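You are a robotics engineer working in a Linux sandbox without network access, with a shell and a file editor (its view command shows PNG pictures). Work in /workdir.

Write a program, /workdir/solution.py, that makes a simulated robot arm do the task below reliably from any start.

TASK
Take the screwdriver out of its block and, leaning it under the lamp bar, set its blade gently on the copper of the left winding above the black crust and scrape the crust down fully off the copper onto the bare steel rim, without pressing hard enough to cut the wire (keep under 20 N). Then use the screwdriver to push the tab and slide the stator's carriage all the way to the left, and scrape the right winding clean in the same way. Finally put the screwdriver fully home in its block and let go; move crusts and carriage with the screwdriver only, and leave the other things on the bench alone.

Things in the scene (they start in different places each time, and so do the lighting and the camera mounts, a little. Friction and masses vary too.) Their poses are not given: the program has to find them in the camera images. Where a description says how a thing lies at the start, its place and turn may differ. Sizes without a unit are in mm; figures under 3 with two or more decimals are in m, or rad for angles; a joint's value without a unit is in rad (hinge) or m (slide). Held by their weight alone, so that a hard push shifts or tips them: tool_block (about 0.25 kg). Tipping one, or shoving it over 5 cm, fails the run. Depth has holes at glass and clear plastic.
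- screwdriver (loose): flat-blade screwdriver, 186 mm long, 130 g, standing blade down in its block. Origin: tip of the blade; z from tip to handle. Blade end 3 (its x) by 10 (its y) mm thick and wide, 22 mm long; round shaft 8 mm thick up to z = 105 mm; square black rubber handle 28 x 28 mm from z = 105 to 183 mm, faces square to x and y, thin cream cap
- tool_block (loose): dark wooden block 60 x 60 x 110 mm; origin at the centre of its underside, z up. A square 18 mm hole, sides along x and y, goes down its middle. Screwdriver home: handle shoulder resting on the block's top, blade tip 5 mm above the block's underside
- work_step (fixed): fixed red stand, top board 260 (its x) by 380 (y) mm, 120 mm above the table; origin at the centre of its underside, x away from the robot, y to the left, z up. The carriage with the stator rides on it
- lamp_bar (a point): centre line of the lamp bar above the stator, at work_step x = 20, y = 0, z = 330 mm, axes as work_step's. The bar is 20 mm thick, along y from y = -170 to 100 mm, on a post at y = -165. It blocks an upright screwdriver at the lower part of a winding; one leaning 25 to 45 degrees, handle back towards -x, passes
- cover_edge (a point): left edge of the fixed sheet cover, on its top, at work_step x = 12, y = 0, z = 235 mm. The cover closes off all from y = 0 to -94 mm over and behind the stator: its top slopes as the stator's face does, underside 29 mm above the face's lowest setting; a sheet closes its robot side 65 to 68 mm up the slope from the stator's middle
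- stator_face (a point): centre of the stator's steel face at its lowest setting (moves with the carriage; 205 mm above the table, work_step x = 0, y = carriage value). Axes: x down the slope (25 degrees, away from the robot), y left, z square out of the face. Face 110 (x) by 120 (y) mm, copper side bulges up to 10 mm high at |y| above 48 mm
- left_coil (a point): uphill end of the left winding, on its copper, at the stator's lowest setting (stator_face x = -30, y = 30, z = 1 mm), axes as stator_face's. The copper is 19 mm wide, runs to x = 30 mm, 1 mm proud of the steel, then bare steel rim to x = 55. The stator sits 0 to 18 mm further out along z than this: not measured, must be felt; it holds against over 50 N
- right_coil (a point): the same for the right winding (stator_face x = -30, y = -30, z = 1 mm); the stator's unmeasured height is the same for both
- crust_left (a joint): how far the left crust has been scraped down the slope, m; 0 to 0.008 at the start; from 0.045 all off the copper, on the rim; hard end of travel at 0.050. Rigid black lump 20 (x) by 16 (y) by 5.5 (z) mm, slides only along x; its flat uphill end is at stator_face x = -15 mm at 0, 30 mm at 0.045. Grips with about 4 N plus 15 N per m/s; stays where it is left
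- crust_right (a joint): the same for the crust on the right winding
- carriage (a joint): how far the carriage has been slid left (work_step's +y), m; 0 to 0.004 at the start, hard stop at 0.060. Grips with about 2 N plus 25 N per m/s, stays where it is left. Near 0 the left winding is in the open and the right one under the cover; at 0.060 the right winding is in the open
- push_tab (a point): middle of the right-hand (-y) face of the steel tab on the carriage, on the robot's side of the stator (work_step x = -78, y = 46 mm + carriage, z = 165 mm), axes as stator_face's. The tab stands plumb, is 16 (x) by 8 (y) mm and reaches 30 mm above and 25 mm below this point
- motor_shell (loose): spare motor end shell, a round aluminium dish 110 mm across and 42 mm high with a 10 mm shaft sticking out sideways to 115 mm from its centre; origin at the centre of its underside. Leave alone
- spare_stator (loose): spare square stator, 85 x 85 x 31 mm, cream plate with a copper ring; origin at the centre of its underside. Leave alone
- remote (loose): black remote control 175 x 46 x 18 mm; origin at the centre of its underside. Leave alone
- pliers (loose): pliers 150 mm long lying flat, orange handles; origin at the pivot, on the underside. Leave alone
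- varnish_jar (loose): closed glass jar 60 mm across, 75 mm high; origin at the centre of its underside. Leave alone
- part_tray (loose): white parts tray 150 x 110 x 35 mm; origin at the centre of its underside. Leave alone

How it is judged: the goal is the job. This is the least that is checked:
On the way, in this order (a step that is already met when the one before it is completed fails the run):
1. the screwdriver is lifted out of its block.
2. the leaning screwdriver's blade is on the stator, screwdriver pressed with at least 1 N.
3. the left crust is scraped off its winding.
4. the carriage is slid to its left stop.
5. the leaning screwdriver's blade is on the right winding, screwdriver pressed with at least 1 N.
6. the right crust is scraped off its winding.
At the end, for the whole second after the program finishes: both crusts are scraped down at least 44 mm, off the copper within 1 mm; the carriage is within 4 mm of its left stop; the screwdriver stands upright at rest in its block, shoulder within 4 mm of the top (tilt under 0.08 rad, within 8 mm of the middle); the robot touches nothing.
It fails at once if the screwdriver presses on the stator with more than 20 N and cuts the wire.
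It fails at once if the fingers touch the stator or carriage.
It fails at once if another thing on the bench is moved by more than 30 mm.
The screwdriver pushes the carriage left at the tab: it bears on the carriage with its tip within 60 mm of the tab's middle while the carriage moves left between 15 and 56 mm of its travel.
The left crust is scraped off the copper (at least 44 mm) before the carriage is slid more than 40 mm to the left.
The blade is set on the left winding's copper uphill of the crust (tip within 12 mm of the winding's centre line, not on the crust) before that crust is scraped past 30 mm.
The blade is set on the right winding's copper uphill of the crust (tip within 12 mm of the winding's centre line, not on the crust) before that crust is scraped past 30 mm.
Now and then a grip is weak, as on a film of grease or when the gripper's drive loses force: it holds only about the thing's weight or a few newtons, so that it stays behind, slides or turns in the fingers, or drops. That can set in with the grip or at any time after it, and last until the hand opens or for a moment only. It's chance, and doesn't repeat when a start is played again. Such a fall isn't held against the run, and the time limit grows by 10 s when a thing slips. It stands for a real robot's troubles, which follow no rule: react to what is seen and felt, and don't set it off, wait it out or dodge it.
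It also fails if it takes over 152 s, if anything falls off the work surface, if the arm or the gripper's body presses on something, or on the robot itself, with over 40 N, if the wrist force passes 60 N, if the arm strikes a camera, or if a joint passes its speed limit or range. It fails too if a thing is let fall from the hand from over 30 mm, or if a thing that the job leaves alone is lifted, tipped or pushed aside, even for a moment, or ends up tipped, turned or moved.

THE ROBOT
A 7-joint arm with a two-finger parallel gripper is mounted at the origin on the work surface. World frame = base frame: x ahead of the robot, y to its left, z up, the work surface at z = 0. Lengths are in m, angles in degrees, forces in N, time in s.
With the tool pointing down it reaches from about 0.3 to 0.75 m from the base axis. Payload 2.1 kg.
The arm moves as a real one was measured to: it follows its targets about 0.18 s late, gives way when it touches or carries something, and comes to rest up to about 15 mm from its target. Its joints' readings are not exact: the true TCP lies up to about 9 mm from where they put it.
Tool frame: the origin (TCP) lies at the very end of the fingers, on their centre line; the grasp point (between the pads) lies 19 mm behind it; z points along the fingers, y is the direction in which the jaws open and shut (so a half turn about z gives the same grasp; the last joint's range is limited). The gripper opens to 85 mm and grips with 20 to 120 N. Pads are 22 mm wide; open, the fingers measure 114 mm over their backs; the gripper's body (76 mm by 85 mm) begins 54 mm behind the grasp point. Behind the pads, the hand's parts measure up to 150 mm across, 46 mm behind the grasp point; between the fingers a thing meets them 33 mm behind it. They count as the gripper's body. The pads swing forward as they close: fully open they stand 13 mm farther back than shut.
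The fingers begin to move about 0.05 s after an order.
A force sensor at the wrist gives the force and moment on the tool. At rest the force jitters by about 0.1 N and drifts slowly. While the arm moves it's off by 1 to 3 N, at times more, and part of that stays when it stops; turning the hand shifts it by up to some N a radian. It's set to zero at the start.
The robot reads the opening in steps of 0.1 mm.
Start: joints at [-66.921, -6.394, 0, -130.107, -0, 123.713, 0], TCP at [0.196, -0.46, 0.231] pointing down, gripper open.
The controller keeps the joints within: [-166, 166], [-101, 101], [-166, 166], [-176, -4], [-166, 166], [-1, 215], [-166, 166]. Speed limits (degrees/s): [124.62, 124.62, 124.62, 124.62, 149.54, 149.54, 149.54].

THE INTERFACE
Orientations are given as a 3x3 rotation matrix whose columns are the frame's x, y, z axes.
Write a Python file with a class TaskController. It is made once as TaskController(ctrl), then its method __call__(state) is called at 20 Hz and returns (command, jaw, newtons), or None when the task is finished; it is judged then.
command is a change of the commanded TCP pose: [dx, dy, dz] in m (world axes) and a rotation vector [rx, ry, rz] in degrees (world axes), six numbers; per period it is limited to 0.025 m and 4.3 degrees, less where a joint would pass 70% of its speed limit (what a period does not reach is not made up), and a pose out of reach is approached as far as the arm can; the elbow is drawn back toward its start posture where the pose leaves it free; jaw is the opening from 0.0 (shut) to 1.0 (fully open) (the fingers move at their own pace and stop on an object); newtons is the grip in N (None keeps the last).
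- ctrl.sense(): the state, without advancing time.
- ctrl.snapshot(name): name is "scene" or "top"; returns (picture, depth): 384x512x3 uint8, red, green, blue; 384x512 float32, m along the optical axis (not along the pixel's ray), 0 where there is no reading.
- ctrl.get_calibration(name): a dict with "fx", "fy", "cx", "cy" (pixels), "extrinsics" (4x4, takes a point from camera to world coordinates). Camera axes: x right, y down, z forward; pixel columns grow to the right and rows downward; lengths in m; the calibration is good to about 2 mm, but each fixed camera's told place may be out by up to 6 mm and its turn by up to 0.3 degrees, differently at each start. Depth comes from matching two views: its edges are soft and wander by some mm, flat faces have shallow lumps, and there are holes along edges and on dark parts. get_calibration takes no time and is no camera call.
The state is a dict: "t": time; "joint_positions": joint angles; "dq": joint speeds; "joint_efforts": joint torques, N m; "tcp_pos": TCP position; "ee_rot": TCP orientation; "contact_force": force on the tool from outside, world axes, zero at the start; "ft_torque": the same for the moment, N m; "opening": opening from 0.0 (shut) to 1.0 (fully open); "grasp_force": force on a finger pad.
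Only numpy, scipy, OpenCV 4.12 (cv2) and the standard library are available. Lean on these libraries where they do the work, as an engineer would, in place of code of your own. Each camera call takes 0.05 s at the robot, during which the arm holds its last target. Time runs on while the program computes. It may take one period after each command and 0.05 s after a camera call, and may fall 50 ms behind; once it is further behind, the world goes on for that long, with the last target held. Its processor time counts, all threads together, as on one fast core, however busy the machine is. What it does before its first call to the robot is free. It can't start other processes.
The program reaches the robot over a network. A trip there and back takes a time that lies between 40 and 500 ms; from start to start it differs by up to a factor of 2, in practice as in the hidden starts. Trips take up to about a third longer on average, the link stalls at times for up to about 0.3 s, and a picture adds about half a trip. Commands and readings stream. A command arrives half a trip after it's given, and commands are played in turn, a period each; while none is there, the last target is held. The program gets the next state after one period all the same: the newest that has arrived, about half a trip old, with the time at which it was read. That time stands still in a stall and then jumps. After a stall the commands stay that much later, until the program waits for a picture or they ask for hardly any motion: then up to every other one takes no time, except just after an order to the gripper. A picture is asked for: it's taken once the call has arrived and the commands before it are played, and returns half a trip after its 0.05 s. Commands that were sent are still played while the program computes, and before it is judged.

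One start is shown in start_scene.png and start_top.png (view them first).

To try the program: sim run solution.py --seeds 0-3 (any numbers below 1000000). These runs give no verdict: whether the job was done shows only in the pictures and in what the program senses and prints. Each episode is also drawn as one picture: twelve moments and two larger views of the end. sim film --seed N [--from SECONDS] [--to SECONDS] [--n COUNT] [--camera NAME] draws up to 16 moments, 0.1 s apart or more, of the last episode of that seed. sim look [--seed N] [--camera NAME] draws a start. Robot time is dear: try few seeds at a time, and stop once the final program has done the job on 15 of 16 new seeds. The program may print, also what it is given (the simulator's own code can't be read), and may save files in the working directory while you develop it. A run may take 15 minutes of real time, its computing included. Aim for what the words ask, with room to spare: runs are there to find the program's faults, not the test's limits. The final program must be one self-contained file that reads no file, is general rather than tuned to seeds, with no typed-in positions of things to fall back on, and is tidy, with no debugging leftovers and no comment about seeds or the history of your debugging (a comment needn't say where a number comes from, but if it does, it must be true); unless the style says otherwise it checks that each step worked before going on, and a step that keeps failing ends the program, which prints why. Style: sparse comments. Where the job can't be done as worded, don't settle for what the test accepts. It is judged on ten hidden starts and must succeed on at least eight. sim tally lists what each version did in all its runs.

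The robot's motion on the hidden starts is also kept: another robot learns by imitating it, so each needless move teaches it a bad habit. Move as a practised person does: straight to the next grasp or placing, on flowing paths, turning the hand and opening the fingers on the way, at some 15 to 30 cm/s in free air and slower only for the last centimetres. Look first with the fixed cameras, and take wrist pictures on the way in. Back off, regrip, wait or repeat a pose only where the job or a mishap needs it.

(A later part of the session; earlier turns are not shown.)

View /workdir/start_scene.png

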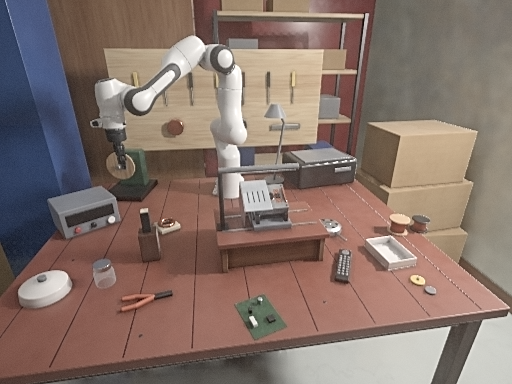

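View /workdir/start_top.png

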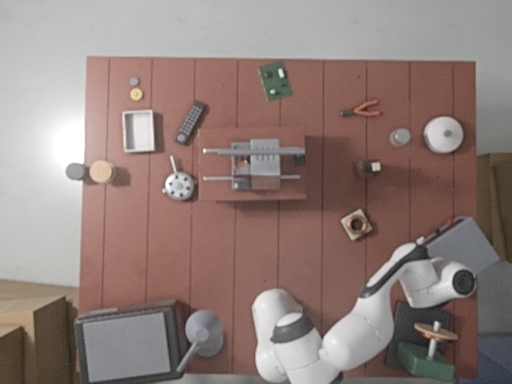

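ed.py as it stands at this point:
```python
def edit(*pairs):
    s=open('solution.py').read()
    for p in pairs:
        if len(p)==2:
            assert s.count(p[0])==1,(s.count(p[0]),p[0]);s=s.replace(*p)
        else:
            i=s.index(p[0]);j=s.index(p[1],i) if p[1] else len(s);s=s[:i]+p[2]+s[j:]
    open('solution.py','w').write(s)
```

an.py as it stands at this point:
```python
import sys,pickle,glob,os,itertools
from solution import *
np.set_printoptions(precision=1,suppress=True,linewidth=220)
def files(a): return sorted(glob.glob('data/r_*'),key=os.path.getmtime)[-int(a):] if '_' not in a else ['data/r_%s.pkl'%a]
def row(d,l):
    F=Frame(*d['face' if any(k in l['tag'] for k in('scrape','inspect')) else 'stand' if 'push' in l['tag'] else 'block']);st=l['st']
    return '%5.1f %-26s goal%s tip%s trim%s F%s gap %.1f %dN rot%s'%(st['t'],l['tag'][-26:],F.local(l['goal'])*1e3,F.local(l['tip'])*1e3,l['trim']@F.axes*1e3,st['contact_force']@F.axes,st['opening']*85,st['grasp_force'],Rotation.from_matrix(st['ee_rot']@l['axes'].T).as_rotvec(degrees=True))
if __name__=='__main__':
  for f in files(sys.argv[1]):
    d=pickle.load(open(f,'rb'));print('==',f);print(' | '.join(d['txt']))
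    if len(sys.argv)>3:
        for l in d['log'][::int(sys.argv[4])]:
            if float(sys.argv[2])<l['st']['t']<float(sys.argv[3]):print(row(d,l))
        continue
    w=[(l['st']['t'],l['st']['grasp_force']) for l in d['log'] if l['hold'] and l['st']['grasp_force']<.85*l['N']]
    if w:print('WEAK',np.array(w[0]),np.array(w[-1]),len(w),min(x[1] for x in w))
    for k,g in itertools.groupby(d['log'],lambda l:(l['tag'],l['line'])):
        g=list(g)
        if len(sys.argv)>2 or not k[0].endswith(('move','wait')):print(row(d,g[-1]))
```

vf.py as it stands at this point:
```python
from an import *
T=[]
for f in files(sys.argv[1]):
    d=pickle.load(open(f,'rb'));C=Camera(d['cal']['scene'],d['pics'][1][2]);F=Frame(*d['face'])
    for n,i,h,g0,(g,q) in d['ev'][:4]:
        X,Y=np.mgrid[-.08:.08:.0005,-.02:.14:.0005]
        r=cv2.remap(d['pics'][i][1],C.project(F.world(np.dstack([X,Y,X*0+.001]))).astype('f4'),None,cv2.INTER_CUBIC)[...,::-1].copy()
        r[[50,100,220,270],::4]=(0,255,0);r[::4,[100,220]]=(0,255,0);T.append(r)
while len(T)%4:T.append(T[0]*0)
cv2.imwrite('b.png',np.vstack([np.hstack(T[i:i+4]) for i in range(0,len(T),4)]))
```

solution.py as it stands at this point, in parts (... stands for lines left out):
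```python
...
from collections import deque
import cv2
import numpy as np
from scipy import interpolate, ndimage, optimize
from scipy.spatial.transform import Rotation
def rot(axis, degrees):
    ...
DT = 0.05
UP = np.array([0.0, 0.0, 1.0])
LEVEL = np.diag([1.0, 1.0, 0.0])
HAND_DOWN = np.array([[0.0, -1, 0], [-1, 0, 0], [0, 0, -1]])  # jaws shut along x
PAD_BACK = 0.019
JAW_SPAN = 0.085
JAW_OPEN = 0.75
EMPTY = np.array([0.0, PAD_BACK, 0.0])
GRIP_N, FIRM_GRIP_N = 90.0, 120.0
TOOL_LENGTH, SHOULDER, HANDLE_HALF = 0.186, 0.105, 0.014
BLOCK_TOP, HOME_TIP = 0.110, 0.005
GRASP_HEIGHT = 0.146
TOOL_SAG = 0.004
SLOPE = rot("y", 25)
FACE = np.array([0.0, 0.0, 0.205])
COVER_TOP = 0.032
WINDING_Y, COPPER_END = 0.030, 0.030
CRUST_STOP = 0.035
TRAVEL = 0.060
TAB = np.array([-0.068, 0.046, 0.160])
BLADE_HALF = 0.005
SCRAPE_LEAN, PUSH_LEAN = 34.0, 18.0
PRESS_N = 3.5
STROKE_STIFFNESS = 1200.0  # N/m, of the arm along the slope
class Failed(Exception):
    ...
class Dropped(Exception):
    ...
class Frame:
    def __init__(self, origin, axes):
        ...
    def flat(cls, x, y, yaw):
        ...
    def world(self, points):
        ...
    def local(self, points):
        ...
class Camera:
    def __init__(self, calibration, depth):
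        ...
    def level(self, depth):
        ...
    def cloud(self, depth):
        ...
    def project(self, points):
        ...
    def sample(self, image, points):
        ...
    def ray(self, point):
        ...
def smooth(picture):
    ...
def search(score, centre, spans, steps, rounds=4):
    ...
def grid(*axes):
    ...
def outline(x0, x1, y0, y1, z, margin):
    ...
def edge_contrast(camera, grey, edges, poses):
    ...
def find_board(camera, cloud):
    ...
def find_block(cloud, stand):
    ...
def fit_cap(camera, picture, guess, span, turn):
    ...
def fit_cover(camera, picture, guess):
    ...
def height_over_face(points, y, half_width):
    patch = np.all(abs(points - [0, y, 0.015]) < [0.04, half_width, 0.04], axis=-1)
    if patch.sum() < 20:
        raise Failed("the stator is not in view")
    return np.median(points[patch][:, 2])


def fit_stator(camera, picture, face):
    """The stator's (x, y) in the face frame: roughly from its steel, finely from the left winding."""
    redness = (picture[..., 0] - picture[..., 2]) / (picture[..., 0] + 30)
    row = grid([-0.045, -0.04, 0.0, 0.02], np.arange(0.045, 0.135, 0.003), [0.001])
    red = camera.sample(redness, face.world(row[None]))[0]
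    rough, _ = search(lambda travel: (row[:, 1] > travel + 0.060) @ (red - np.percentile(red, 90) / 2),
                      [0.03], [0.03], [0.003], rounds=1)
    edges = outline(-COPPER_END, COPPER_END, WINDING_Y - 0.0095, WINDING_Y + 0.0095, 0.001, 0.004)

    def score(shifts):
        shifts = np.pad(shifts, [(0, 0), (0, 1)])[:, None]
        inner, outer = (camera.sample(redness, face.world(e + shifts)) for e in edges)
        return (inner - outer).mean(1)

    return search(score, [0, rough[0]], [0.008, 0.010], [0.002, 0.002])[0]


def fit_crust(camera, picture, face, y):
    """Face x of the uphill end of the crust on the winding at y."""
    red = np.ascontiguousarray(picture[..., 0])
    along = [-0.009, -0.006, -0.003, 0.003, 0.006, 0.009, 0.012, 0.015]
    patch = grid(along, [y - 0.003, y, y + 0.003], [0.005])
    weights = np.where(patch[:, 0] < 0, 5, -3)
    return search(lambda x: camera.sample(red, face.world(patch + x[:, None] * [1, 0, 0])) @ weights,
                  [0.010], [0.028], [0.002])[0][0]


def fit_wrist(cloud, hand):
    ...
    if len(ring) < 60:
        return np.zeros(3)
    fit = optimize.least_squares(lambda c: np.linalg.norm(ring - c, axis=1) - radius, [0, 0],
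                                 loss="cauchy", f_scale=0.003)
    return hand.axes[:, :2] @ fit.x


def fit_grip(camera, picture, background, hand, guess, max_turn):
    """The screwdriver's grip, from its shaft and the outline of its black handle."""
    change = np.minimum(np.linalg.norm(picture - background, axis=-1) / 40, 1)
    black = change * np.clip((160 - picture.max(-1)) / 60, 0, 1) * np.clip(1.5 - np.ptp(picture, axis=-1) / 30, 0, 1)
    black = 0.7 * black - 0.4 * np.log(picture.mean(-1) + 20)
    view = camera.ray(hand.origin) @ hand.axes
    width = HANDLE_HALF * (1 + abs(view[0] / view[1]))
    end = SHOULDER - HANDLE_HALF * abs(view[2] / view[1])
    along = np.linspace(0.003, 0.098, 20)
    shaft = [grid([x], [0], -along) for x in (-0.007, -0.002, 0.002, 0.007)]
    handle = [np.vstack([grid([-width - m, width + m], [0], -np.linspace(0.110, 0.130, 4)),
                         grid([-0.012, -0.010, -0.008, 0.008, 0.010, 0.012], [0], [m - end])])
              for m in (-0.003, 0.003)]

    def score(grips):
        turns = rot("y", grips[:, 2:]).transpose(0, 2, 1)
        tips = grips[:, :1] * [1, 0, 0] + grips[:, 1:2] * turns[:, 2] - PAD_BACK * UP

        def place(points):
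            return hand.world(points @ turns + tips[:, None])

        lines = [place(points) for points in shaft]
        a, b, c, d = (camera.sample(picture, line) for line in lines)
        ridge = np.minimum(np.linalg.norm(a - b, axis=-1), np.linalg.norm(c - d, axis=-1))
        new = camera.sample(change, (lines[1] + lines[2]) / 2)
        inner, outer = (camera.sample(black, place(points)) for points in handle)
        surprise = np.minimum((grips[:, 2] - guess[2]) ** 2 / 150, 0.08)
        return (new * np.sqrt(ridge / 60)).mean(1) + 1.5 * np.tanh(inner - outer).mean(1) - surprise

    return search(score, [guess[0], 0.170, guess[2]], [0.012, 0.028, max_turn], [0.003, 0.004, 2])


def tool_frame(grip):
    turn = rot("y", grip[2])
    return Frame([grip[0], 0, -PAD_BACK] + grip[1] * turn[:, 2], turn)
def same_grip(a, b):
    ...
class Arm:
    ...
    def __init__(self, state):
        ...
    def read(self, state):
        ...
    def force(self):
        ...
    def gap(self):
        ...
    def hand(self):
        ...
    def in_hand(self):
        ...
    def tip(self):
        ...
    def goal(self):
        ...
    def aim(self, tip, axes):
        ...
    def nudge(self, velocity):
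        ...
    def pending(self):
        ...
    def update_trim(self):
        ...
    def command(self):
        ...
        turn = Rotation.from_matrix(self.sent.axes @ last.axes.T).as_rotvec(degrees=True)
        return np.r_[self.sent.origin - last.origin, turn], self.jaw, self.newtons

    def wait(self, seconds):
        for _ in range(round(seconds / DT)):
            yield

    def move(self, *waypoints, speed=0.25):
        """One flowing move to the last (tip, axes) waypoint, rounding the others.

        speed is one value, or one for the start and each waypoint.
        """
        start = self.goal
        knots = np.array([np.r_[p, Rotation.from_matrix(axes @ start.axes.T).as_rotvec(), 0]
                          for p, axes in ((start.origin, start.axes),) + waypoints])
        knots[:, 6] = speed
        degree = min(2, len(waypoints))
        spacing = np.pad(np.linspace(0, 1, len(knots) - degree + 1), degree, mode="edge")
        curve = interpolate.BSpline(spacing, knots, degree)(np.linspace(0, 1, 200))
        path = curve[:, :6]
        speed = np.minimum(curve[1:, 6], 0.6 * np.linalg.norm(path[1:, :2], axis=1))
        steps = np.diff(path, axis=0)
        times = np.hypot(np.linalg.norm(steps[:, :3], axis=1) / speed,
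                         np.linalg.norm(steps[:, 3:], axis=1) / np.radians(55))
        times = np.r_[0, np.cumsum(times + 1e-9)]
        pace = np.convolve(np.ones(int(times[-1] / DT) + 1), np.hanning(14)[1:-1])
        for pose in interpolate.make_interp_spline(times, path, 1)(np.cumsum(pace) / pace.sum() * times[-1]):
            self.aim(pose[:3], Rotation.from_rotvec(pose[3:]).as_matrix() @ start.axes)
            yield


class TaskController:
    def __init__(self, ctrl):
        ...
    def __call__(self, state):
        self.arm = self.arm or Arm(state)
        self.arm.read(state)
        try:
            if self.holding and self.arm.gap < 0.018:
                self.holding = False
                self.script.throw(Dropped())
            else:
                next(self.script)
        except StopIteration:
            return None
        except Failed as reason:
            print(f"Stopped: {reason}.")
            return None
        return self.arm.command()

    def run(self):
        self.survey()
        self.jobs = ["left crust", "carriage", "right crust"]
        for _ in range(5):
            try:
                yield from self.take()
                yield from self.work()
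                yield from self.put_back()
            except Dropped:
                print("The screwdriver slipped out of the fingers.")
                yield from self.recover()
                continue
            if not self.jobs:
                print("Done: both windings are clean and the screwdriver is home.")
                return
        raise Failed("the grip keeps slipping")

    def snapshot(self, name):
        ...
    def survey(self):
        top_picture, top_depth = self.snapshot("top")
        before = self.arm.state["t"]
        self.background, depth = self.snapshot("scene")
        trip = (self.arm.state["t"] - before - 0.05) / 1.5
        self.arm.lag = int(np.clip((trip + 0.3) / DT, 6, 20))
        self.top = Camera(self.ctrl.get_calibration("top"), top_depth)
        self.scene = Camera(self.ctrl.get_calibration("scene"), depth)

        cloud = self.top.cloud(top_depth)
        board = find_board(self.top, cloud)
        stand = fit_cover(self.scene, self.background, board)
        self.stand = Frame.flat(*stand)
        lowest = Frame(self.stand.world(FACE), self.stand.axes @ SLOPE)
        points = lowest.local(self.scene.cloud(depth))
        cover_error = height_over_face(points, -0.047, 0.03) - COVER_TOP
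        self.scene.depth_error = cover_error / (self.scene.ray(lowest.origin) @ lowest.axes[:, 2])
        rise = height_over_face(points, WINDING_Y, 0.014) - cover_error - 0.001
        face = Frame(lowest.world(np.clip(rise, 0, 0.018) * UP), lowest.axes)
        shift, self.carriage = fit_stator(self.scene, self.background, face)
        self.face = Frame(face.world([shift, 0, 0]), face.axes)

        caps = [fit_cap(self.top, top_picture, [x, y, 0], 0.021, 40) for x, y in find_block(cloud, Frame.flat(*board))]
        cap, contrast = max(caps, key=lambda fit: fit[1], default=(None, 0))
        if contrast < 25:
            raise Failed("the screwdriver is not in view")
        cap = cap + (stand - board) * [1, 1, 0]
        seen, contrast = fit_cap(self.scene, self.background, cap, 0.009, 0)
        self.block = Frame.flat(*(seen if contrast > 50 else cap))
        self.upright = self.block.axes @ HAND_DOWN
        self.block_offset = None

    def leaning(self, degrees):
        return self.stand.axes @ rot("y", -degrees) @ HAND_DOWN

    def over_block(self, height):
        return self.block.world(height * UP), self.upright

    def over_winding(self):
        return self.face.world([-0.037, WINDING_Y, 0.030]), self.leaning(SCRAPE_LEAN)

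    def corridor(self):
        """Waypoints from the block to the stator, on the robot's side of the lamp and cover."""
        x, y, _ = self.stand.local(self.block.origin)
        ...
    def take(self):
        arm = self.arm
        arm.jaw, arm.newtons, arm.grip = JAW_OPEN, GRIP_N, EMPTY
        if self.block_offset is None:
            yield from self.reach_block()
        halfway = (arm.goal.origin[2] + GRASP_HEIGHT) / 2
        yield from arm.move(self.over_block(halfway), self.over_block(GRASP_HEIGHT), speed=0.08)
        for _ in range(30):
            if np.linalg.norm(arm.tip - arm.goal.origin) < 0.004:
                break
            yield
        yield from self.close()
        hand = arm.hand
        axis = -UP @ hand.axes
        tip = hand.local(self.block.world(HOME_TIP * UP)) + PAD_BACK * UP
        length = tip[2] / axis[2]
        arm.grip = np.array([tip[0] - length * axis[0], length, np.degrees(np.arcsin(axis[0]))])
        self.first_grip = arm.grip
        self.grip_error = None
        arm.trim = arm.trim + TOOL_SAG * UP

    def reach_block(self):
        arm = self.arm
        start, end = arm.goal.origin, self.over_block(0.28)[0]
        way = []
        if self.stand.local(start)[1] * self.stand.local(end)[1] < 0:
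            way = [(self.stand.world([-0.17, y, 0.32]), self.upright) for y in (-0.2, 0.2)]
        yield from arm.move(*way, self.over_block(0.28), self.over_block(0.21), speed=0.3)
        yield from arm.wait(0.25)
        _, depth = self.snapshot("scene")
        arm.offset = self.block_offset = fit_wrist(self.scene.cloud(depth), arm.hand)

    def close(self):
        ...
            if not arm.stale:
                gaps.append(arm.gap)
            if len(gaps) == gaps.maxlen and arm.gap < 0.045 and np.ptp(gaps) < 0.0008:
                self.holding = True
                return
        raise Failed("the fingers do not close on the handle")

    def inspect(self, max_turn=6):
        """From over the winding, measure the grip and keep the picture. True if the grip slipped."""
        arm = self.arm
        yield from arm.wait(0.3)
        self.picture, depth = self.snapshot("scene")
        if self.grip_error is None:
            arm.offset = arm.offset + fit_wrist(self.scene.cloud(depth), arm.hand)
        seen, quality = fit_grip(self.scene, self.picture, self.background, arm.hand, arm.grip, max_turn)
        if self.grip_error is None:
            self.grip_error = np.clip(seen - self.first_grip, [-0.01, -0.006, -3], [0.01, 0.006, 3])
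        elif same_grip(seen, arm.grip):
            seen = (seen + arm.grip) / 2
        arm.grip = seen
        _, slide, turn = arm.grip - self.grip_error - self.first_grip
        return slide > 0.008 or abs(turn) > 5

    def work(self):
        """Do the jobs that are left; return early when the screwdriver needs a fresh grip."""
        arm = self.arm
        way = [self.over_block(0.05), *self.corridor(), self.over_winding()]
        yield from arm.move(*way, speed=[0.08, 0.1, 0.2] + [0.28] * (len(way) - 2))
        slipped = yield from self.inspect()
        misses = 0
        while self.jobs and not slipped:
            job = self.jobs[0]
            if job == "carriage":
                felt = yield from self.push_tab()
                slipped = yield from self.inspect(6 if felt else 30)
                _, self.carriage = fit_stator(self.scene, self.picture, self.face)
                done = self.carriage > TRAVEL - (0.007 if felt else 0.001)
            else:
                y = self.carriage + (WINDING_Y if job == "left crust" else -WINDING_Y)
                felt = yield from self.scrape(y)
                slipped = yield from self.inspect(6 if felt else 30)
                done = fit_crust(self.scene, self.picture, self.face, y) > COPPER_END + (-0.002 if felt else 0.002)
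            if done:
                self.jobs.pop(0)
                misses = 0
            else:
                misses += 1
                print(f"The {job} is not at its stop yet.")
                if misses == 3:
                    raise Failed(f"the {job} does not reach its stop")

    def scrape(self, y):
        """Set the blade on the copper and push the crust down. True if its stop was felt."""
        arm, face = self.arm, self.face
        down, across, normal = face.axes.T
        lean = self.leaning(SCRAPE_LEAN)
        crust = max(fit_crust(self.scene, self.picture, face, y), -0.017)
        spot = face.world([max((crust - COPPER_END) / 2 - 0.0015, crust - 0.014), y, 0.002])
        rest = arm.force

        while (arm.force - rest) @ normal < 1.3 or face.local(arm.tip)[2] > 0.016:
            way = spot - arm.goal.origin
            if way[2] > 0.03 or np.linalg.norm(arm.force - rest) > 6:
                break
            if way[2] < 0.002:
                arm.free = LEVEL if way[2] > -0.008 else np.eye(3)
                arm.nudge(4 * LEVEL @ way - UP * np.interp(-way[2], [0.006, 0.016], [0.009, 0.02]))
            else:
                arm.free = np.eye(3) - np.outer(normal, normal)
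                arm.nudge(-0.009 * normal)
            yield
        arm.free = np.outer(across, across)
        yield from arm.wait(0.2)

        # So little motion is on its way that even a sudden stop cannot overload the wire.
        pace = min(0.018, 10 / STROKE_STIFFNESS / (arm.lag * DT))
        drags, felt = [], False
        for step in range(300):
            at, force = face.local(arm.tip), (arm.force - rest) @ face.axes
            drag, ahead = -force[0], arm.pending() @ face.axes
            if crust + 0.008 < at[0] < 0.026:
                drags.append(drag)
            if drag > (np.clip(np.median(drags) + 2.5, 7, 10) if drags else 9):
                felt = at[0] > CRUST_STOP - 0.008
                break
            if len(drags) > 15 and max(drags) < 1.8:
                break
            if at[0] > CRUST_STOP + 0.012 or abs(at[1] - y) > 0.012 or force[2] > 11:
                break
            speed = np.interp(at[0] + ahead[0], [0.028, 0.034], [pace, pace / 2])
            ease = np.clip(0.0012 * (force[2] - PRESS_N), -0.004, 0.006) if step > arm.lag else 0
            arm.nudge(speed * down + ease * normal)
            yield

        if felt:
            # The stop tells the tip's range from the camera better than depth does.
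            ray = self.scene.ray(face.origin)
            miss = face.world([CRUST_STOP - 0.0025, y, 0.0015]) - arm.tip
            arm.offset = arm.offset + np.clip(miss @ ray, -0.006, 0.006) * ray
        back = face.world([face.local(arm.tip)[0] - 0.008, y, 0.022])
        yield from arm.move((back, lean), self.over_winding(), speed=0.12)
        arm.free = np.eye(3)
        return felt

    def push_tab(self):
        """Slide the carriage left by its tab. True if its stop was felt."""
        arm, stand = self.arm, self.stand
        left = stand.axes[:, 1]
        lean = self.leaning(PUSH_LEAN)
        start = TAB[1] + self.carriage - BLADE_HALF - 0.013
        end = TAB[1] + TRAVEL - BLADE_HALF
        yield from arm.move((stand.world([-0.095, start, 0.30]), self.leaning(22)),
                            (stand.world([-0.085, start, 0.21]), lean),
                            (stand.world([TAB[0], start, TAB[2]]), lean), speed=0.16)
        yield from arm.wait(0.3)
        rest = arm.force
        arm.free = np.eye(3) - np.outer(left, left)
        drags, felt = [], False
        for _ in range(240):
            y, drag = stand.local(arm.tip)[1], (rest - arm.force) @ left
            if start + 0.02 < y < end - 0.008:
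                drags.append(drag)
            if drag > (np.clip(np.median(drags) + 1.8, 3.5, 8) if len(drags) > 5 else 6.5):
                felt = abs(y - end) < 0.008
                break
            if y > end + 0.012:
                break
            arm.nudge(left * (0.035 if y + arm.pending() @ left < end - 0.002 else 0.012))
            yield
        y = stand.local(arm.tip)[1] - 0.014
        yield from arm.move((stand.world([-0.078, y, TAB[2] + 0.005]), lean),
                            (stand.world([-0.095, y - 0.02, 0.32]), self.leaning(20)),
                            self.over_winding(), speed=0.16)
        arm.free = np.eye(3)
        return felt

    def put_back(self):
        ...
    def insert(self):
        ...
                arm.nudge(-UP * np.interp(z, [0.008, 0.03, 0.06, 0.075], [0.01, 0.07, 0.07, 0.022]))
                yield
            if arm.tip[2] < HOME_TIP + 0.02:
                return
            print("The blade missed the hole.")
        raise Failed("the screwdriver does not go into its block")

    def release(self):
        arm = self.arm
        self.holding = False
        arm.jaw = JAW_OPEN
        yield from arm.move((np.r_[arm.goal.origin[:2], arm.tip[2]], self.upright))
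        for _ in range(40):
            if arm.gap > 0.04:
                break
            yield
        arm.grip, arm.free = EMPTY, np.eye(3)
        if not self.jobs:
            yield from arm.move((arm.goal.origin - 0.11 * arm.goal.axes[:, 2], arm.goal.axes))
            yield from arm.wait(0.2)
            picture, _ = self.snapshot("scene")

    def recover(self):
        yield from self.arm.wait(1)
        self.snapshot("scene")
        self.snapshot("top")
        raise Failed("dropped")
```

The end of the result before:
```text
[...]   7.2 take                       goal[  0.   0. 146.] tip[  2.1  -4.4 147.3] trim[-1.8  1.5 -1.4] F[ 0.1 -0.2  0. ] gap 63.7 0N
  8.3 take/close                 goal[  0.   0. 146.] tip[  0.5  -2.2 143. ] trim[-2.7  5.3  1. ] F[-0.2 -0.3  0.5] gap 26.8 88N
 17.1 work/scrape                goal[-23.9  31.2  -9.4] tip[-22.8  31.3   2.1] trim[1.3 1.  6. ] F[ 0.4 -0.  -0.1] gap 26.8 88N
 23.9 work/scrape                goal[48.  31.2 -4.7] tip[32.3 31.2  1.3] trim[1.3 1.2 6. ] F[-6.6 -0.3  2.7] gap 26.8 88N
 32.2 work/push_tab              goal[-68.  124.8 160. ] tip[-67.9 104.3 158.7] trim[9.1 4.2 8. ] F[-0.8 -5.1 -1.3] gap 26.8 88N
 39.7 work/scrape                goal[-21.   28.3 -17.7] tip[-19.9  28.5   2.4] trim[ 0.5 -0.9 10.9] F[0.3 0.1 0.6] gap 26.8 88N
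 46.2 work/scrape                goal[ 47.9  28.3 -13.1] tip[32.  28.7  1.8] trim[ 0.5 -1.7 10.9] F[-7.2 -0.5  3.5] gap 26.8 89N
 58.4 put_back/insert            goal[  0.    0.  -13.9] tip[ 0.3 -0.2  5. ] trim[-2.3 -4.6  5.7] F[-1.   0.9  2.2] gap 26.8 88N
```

```bash
cd /workdir; sed -i "s/for n,i,h,g0,(g,q) in d\['ev'\]\[:4\]:/for i in [1]+[e[1] for e in d['ev'][:4]]:/; s/len(T)%4/len(T)%10/; s/T\[i:i+4\]) for i in range(0,len(T),4)/T[i:i+10]) for i in range(0,len(T),10)/; s/T.append(r)/T.append(cv2.resize(r,(200,200),interpolation=cv2.INTER_AREA))/" vf.py; python3 vf.py 8
```

View /workdir/b.png

View /workdir/pics/film_31_12.png

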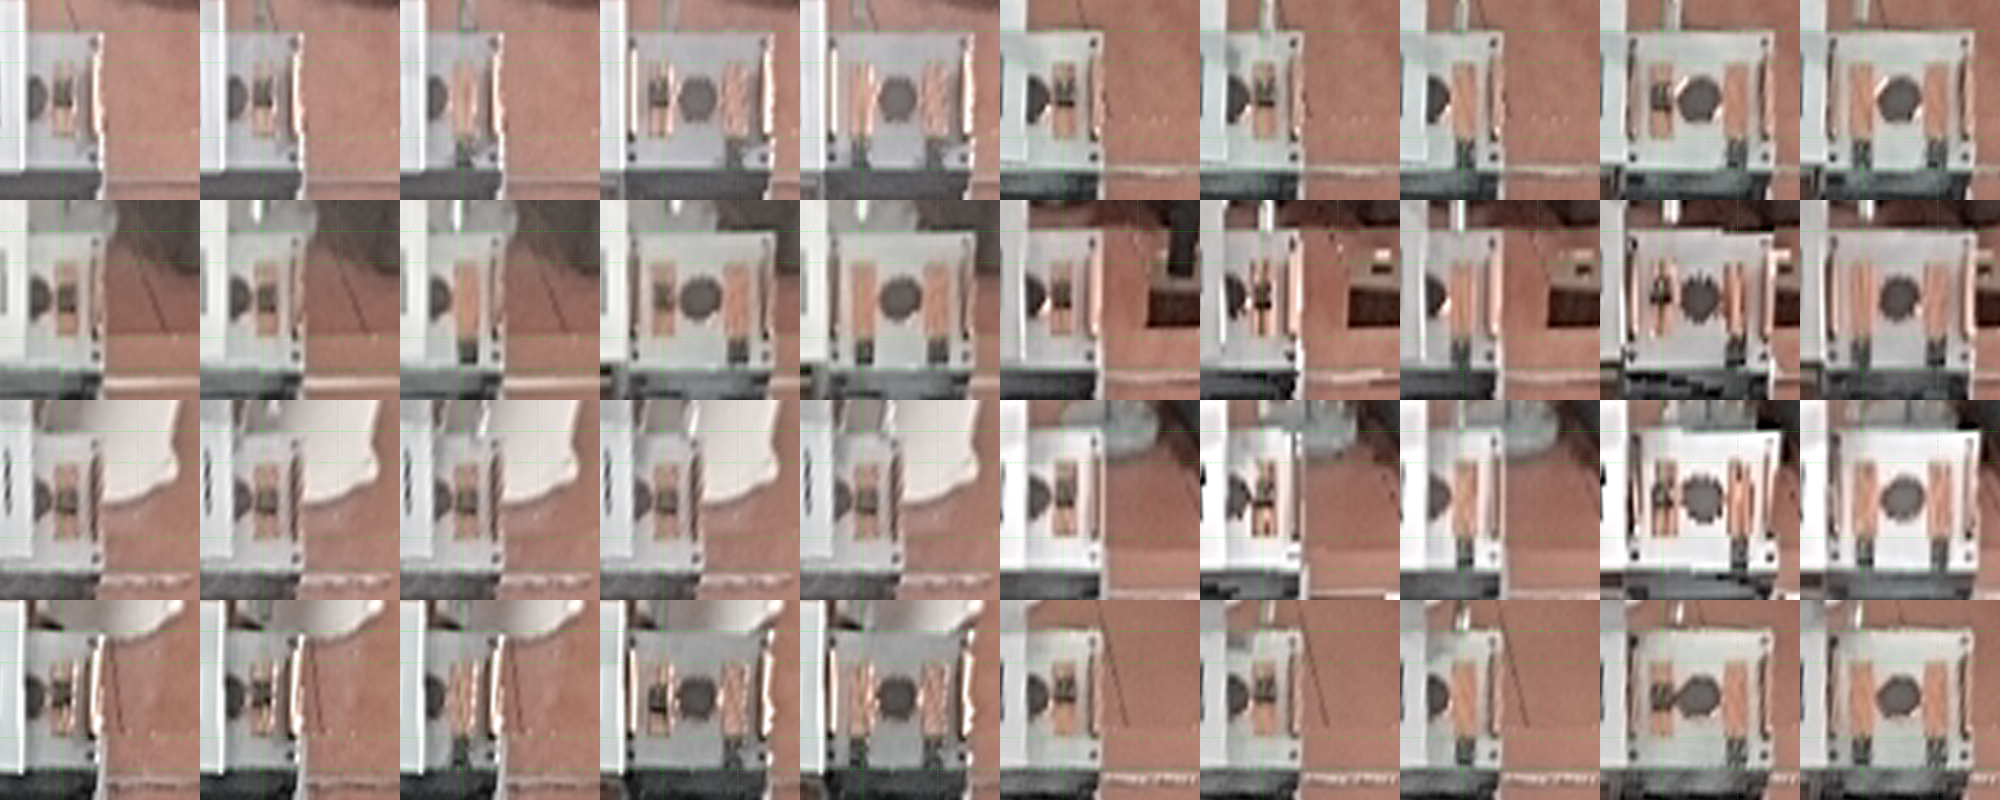

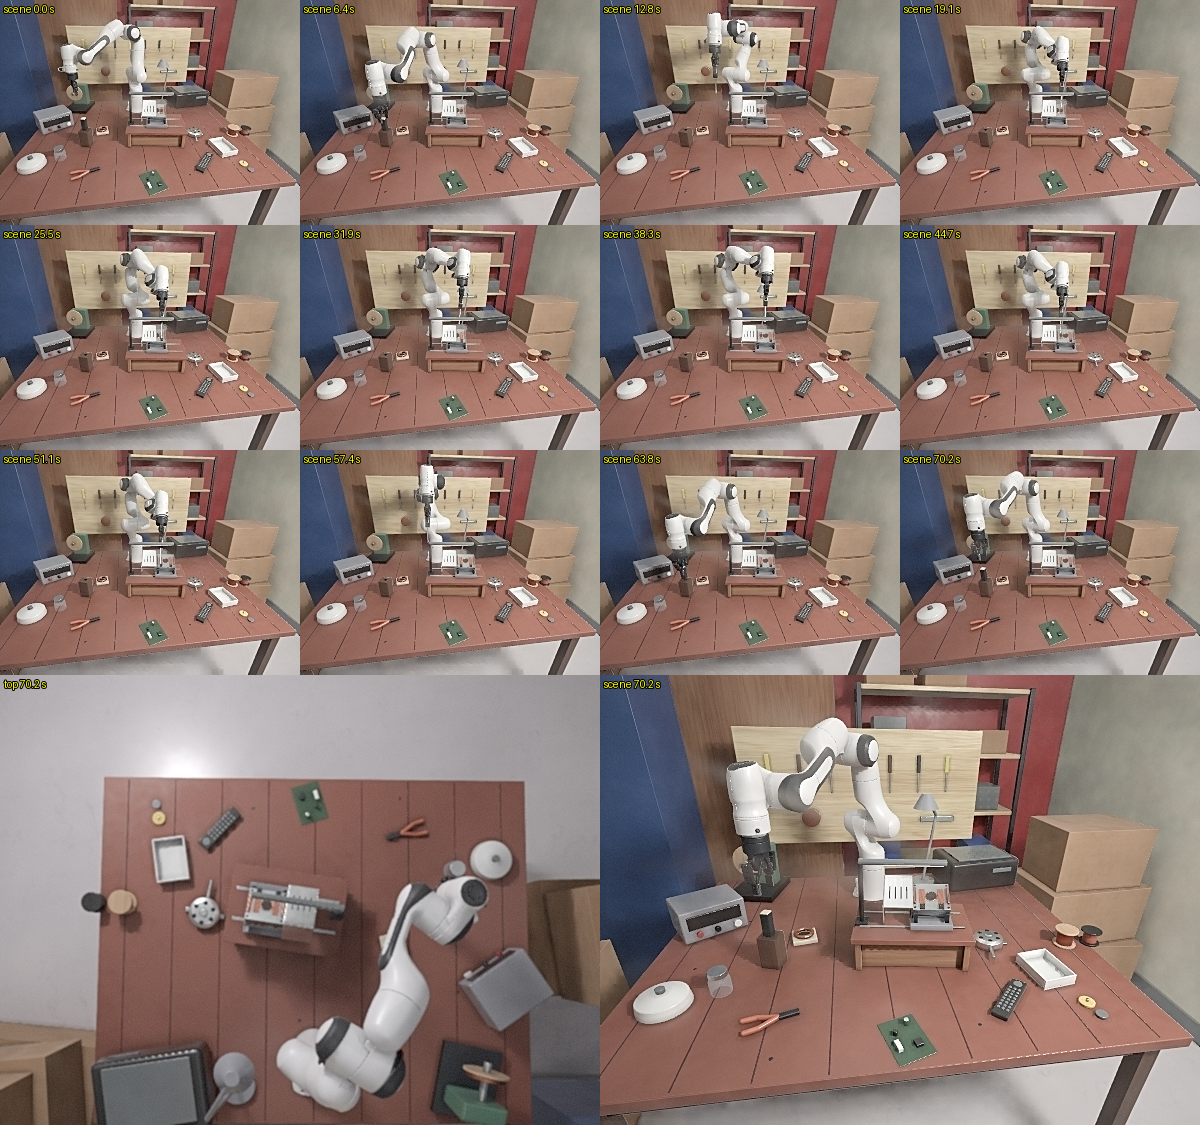

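```bash
cd /workdir; python3 - <<'E'
from ed import edit
edit(("def fit_stator","    edges = outline(-COPPER",'''def rough_travel(cloud, face):
    """The carriage's travel, from where the stator's face ends on the left."""
    points = face.local(cloud)
    points = points[np.all(abs(points - [0, 0.08, 0]) < [0.04, 0.06, 0.014], axis=-1)]
    if len(points) < 20:
        raise Failed("the stator is not in view")
    return np.clip(np.percentile(points[:, 1], 97) - 0.055, 0, TRAVEL)


def fit_stator(camera, picture, face, travel):
    """The stator's (x, y) in the face frame, from the outline of the left winding."""
    redness = (picture[..., 0] - picture[..., 2]) / (picture[..., 0] + 30)
'''),
("[0, rough[0]], [0.008, 0.010]","[0, travel], [0.006, 0.010]"),
("fit_stator(self.scene, self.background, face)","fit_stator(self.scene, self.background, face, 0)"),
("                _, self.carriage = fit_stator(self.scene, self.picture, self.face)","                travel = rough_travel(self.cloud, self.face)\n                _, self.carriage = fit_stator(self.scene, self.picture, self.face, travel)"),
("    red = np.ascontiguousarray(picture[..., 0])\n",'''    winding = face.world(grid(np.linspace(-0.025, 0.025, 20), [y], [0.001]))
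    red = np.minimum(picture[..., 0], np.percentile(camera.sample(picture, winding[None])[..., 0], 80))
'''),
("hand, guess, max_turn)","hand, guess)"),("0.028, max_turn]","0.028, 30]"),
("    def inspect","        _, slide",'''    def look(self):
        yield from self.arm.wait(0.3)
        self.picture, depth = self.snapshot("scene")
        self.cloud = self.scene.cloud(depth)

    def inspect(self):
        """Look at the stator and measure the grip. True if the screwdriver has slipped."""
        arm = self.arm
        yield from self.look()
        if self.grip_error is None:
            arm.offset = arm.offset + fit_wrist(self.cloud, arm.hand)
        seen, quality = fit_grip(self.scene, self.picture, self.background, arm.hand, arm.grip)
        if quality < 0.6:
            print("The screwdriver is hard to see; keeping its last known grip.")
            seen = arm.grip
        if self.grip_error is None:
            self.grip_error = np.clip(seen - self.first_grip, [-0.01, -0.006, -3], [0.01, 0.006, 3])
        elif same_grip(seen, arm.grip):
            seen = (seen + arm.grip) / 2
        arm.grip = seen
'''),
("""        yield from arm.wait(0.25)
        _, depth = self.snapshot("scene")
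        arm.offset = self.block_offset = fit_wrist(self.scene.cloud(depth), arm.hand)""","""        yield from self.look()
        arm.offset = self.block_offset = fit_wrist(self.cloud, arm.hand)"""),
("push_tab()\n                slipped = yield from self.inspect(6 if felt else 30)","push_tab()\n                slipped = yield from self.inspect()"),
("self.inspect(6 if felt else 30)","self.inspect()"),
("does not reach its stop\")\n","does not reach its stop\")\n        if self.jobs:\n            print(\"The screwdriver has slipped; taking a fresh grip at its block.\")\n"),
("    def over_winding(self):","    def over_stator(self, y=WINDING_Y):"),("[-0.037, WINDING_Y, 0.030]","[-0.037, y, 0.030]"),
("""        y = stand.local(arm.tip)[1] - 0.014
""","""
        # With no stop felt the blade may have turned towards the cover, so the hand stays left.
        y = stand.local(arm.tip)[1] - 0.014
        hover = WINDING_Y if felt else max(y, WINDING_Y)
"""),
("""[-0.095, y - 0.02, 0.32]), self.leaning(20)),
                            self.over_winding()""","""[-0.095, (2 * y + hover) / 3, 0.32]), self.leaning(22)),
                            self.over_stator(hover)"""),
("self.corridor(), self.over_winding()","self.corridor(), self.over_stator()"),("self.over_winding()","self.over_stator()"),
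("felt = abs(y - end) < 0.008","felt = -0.006 < y - end < 0.010"),("y > end + 0.012","y > end + 0.015"),
("    def release(self):","",'''    def release(self):
        arm = self.arm
        self.holding = False
        arm.jaw = JAW_OPEN
        yield from arm.move((np.r_[arm.goal.origin[:2], arm.tip[2]], self.upright))
        if not (yield from arm.until(lambda: arm.gap > 0.04, 2.0)):
            raise Failed("the fingers do not open")
        arm.grip, arm.free = EMPTY, np.eye(3)

    def withdraw(self):
        """Lift the open hand clear and check that the screwdriver stands in its block."""
        goal = self.arm.goal
        yield from self.arm.move((goal.origin - max(0.25 - goal.origin[2], 0) * goal.axes[:, 2], goal.axes))
        yield from self.look()
        cap, contrast = fit_cap(self.scene, self.picture, self.cap, 0.024, 0)
        if self.cap_in_view and (contrast < 25 or np.linalg.norm((cap - self.cap)[:2]) > 0.02):
            raise Failed("the screwdriver is not seen standing in its block")
        return cap if self.cap_in_view else self.cap

    def recover(self):
        arm = self.arm
        arm.jaw, arm.grip, arm.free = JAW_OPEN, EMPTY, np.eye(3)
        arm.offset = self.block_offset
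        arm.trim = arm.trim - TOOL_SAG * UP
        self.block = Frame.flat(*(yield from self.withdraw()))
'''),
("""        for _ in range(30):
            if np.linalg.norm(arm.tip - arm.goal.origin) < 0.004:
                break
            yield
""","""        yield from arm.until(lambda: np.linalg.norm(arm.tip - arm.goal.origin) < 0.004, 1.5)
"""),
("    def move(self",'''    def until(self, condition, seconds):
        for _ in range(round(seconds / DT)):
            if condition():
                return True
            yield
        return False

    def move(self'''),
("        self.block = Frame.flat(*(seen if contrast > 50 else cap))\n","        self.cap_in_view = contrast > 50\n        self.cap = seen if self.cap_in_view else cap\n        self.block = Frame.flat(*self.cap)\n"),
("""                yield from self.put_back()
""","""                yield from self.put_back()
                if not self.jobs:
                    yield from self.withdraw()
"""),
("                yield from self.recover()\n                continue\n","                yield from self.recover()\n"),
("        self.arm.read(state)\n","        self.arm.read(state)\n        if self.holding and state[\"grasp_force\"] < 0.75 * GRIP_N:\n            self.arm.newtons = FIRM_GRIP_N\n"),
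("        halfway = (arm.goal.origin[2] + GRASP_HEIGHT) / 2\n        yield from arm.move(self.over_block(halfway), self.over_block(GRASP_HEIGHT), speed=0.08)\n",
"        heights = np.linspace(arm.goal.origin[2], GRASP_HEIGHT, 4)[1:]\n        yield from arm.move(*map(self.over_block, heights), speed=[0.15, 0.15, 0.1, 0.05])\n"),
)
from an import *
for f in files('30'):
    d=pickle.load(open(f,'rb'));C=Camera(d['cal']['scene'],d['pics'][1][2]);C.depth_error=.003;F=Frame(*d['face']);o=[]
    for n,i,h,g0,(g1,q) in d['ev'][:4]:
        p=smooth(d['pics'][i][1]);g,q=fit_grip(C,p,smooth(d['pics'][1][1]),Frame(*h),g0)
        r=rough_travel(C.cloud(d['pics'][i][2]),F);c=fit_stator(C,p,F,r)[1]
        o.append('%d q%.1f r%2.0f c%2.0f k%3.0f'%(same_grip(g,g1),q,r*1e3,c*1e3,1e3*fit_crust(C,p,F,c+.03 if c<.03 else c-.03)))
    print(f[7:-4],*o,sep=' | ')
E
cat > inj.py <<'E'
_U=TaskController
class TaskController(_U):
    def __call__(s,st):
        r=super().__call__(st)
        if r is None:return r
        l=s.log[-1];s.n=getattr(s,'n',0);s.m=getattr(s,'m',0)
        if l['tag']=='work/move' and s.n<28:
            s.n+=1;return r[0],.45,r[2]
        if l['tag']=='work/push_tab' and s.m<1:
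            s.m=.5;return r[0],float(27.4/85),20
        if s.m==.5:s.m=1
        return r
E
cat solution.py hook.py inj.py > fault.py; sim run fault.py --seeds 14-14; python3 an.py 1| sed 's/ rot.*//'
```

```text
642_247 | 1 q1.7 r 1 c-2 k-17 | 1 q1.5 r 1 c-1 k 28 | 1 q1.5 r 1 c-1 k 28 | 1 q1.4 r 1 c-1 k 28
660_348 | 1 q1.9 r 5 c 2 k-16 | 1 q1.9 r 4 c 2 k 29 | 1 q1.8 r 4 c 1 k 29 | 1 q1.9 r 6 c 2 k 29
609_316 | 1 q1.7 r 2 c-4 k-10 | 1 q1.7 r 0 c-3 k 32 | 1 q1.5 r55 c55 k-13 | 1 q1.7 r56 c56 k-11
638_247 | 1 q1.6 r 2 c-1 k-15 | 1 q1.4 r 2 c-0 k 31 | 1 q1.4 r55 c56 k -9 | 1 q1.5 r56 c57 k 31
528_303 | 1 q1.4 r 0 c 0 k-11 | 0 q1.4 r 0 c 2 k 34 | 0 q1.2 r 1 c 1 k 34 | 1 q1.4 r56 c58 k -8
588_284 | 1 q1.8 r 0 c-1 k-10 | 1 q1.7 r 0 c 0 k 32 | 1 q1.7 r55 c56 k-13 | 1 q1.7 r54 c56 k-13
667_390 | 1 q1.7 r 2 c 0 k-11 | 1 q1.5 r 3 c-0 k 32 | 1 q1.7 r58 c57 k-16 | 0 q1.3 r56 c57 k-16
494_396 | 1 q1.6 r 3 c-1 k-13 | 1 q1.5 r 2 c-2 k 32 | 1 q1.8 r57 c57 k-10 | 1 q1.7 r54 c56 k 33
587_402 | 1 q1.4 r 0 c-4 k-12 | 1 q1.7 r 0 c-3 k 31 | 1 q1.5 r 7 c 7 k 31 | 1 q1.5 r56 c57 k-12
634_311 | 1 q1.3 r 0 c 0 k-10 | 1 q1.5 r 0 c 1 k 33 | 1 q1.2 r54 c59 k-12 | 1 q1.4 r55 c59 k 35
674_461 | 1 q1.6 r 1 c-1 k -9 | 1 q1.8 r 0 c-1 k 33 | 1 q1.4 r56 c59 k-13 | 1 q1.7 r55 c59 k 32
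596_260 | 1 q1.4 r 0 c-0 k-13 | 1 q1.4 r 2 c-0 k 32 | 1 q1.5 r55 c57 k-13 | 1 q1.4 r55 c56 k 32
649_290 | 1 q1.6 r 0 c 1 k-11 | 1 q1.7 r 0 c 1 k 34 | 1 q1.7 r56 c58 k-11 | 1 q1.7 r59 c58 k 34
483_348 | 1 q1.6 r 4 c 3 k-10 | 1 q1.4 r 4 c 3 k 33 | 1 q1.7 r57 c60 k-10 | 1 q1.3 r57 c59 k 35
535_292 | 1 q2.0 r 1 c-3 k -9 | 1 q2.0 r 1 c-0 k 34 | 1 q1.9 r57 c58 k-12 | 1 q2.0 r58 c59 k 33
521_404 | 1 q1.6 r 4 c 3 k -6 | 1 q1.3 r 3 c 2 k -6 | 1 q1.3 r 5 c 3 k -6 | 1 q1.3 r 2 c 3 k -6
481_316 | 1 q1.9 r 3 c 2 k-14 | 1 q1.8 r 3 c 1 k 31 | 1 q1.9 r57 c62 k-13 | 1 q1.7 r57 c62 k 31
614_336 | 1 q1.2 r 0 c-1 k-14 | 1 q1.3 r 0 c-2 k 29 | 1 q1.2 r55 c57 k -7 | 1 q1.2 r55 c56 k 31
638_304 | 1 q1.7 r 0 c 1 k-16 | 1 q1.4 r 0 c 2 k 31 | 1 q1.5 r57 c58 k-11 | 1 q1.5 r56 c58 k 31
seed 14: ran (98.76 s, 0.79 s of it while the program computed)
  peaks (forces smoothed over 0.04 s; joint_speed as a share of its limit): {'wrist_N': 12.19, 'joint_speed': 0.48}
  printed:
    id 521_404 lag 12 stand [ 0.521 -0.091  0.   ] block [0.545 0.405 0.   ]
    The screwdriver slipped out of the fingers.
    The carriage is not at its stop yet.
    The screwdriver has slipped; taking a fresh grip at its block.
    Done: both windings are clean and the screwdriver is home.
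seed 14 drawn, picture: /workdir/pics/film_32_14.png
1 run
== data/r_521_404.pkl
0.9 stator [1.2 2.5] | 0.9 cap [534.8 413.2  10. ] q=102 | 0.9 cap [544.6 404.6  10. ] q=78 | 6.5 wrist [-2.4 -6.3  0.1] | 13.2 cap [546.1 404.6  10. ] q=76 | 24.4 wrist [3.5 7.9 2.8] | 24.4 grip [  6.2 161.   -2.5] q=1.20 | 24.4 crust -7.0 | 36.1 grip [  5.8 158.   -2.2] q=1.24 | 36.1 crust 32.0 | 45.2 grip [  4.9 156.5   8.4] q=1.13 | 45.2 stator [ 3.3 58. ] | 64.7 wrist [3.2 8.2 3. ] | 64.7 grip [  3.6 161.5   0.4] q=1.41 | 72.6 grip [  3.2 160.5   0.2] q=1.56 | 72.6 stator [ 2.8 58. ] | 72.6 crust -8.3 | 84.4 grip [  5.3 160.   -0.4] q=1.21 | 84.4 crust 33.7 | 97.2 cap [548.7 409.4  10. ] q=78
WEAK [10.2  7.8] [42.8 25.8] 115 0.0
  8.8 take/until                 goal[ -1.5   0.3 146. ] tip[  1.5   2.6 147.4] trim[-2.6  1.5  1.2] F[0.2 0.2 0.3] gap 63.7 0N
  9.7 take/close                 goal[ -1.5   0.3 146. ] tip[  0.2   2.2 144.4] trim[-5.5 -0.8  2.1] F[-0.1  0.6 -0.6] gap 26.6 88N
 17.4 take/until                 goal[ -0.  -0. 146.] tip[ -3.3  -1.7 148.5] trim[ 0.6  3.4 -2.6] F[0.2 0.3 0.1] gap 63.7 0N
 18.3 take/close                 goal[ -0.  -0. 146.] tip[ -2.3  -1.6 145.2] trim[ 3.9  5.3 -2.3] F[-0.9 -0.4  1.9] gap 26.8 87N
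 28.2 work/scrape                goal[-19.1  32.5 -11.6] tip[-17.1  32.1  -0.1] trim[ 2.1 -0.8  4.6] F[0.4 0.4 0.5] gap 26.8 88N
 33.8 work/scrape                goal[46.9 32.5 -8.7] tip[34.7 30.3 -0.5] trim[2.1 3.6 4.6] F[-7.3  0.1  3.5] gap 26.8 89N
 42.4 work/push_tab              goal[-68.  136.1 160. ] tip[-66.8 115.9 158.8] trim[ 2.4 -1.5  7.8] F[-1.  -4.3 -2.2] gap 27.5 25N
 55.3 put_back/insert            goal[ 0.   0.  -9.4] tip[ 0.2  0.2 10.5] trim[1.  5.6 9.9] F[-1.2 -1.   2.2] gap 26.3 118N
 57.9 take/until                 goal[  0.   0. 146.] tip[ -1.9   0.7 149.5] trim[6.8 0.3 0.2] F[-0.6 -0.5  0. ] gap 63.7 0N
 58.7 take/close                 goal[  0.   0. 146.] tip[  1.9  -0.1 146.2] trim[ 5.5  0.4 -0.6] F[-0.1 -0.2  1.1] gap 26.8 88N
 69.6 work/push_tab              goal[-68.  129.3 160. ] tip[-67.9 102.8 158.2] trim[ 5.8 -0.9  7.3] F[-4.1 -6.2 -0.2] gap 26.8 88N
 76.4 work/scrape                goal[-19.7  28.  -11.7] tip[-20.2  27.8   1.6] trim[ 1.9 -1.4 11. ] F[ 0.5 -0.3  0. ] gap 26.8 88N
 82.1 work/scrape                goal[48.1 28.  -9.5] tip[34.4 26.7  1.2] trim[ 1.9  6.7 11. ] F[-7.7 -1.   2.7] gap 26.8 89N
 94.6 put_back/insert            goal[  0.    0.  -11.9] tip[0.1 0.2 5.1] trim[-0.4  5.5  6.4] F[-0.9 -0.7  2.1] gap 26.8 88N
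 96.6                            goal[ -0.   -2.3 250. ] tip[ -2.7  -4.4 254.5] trim[-3.4  1.7  5.4] F[-1.2 -0.7  0. ] gap 63.7 0N
```

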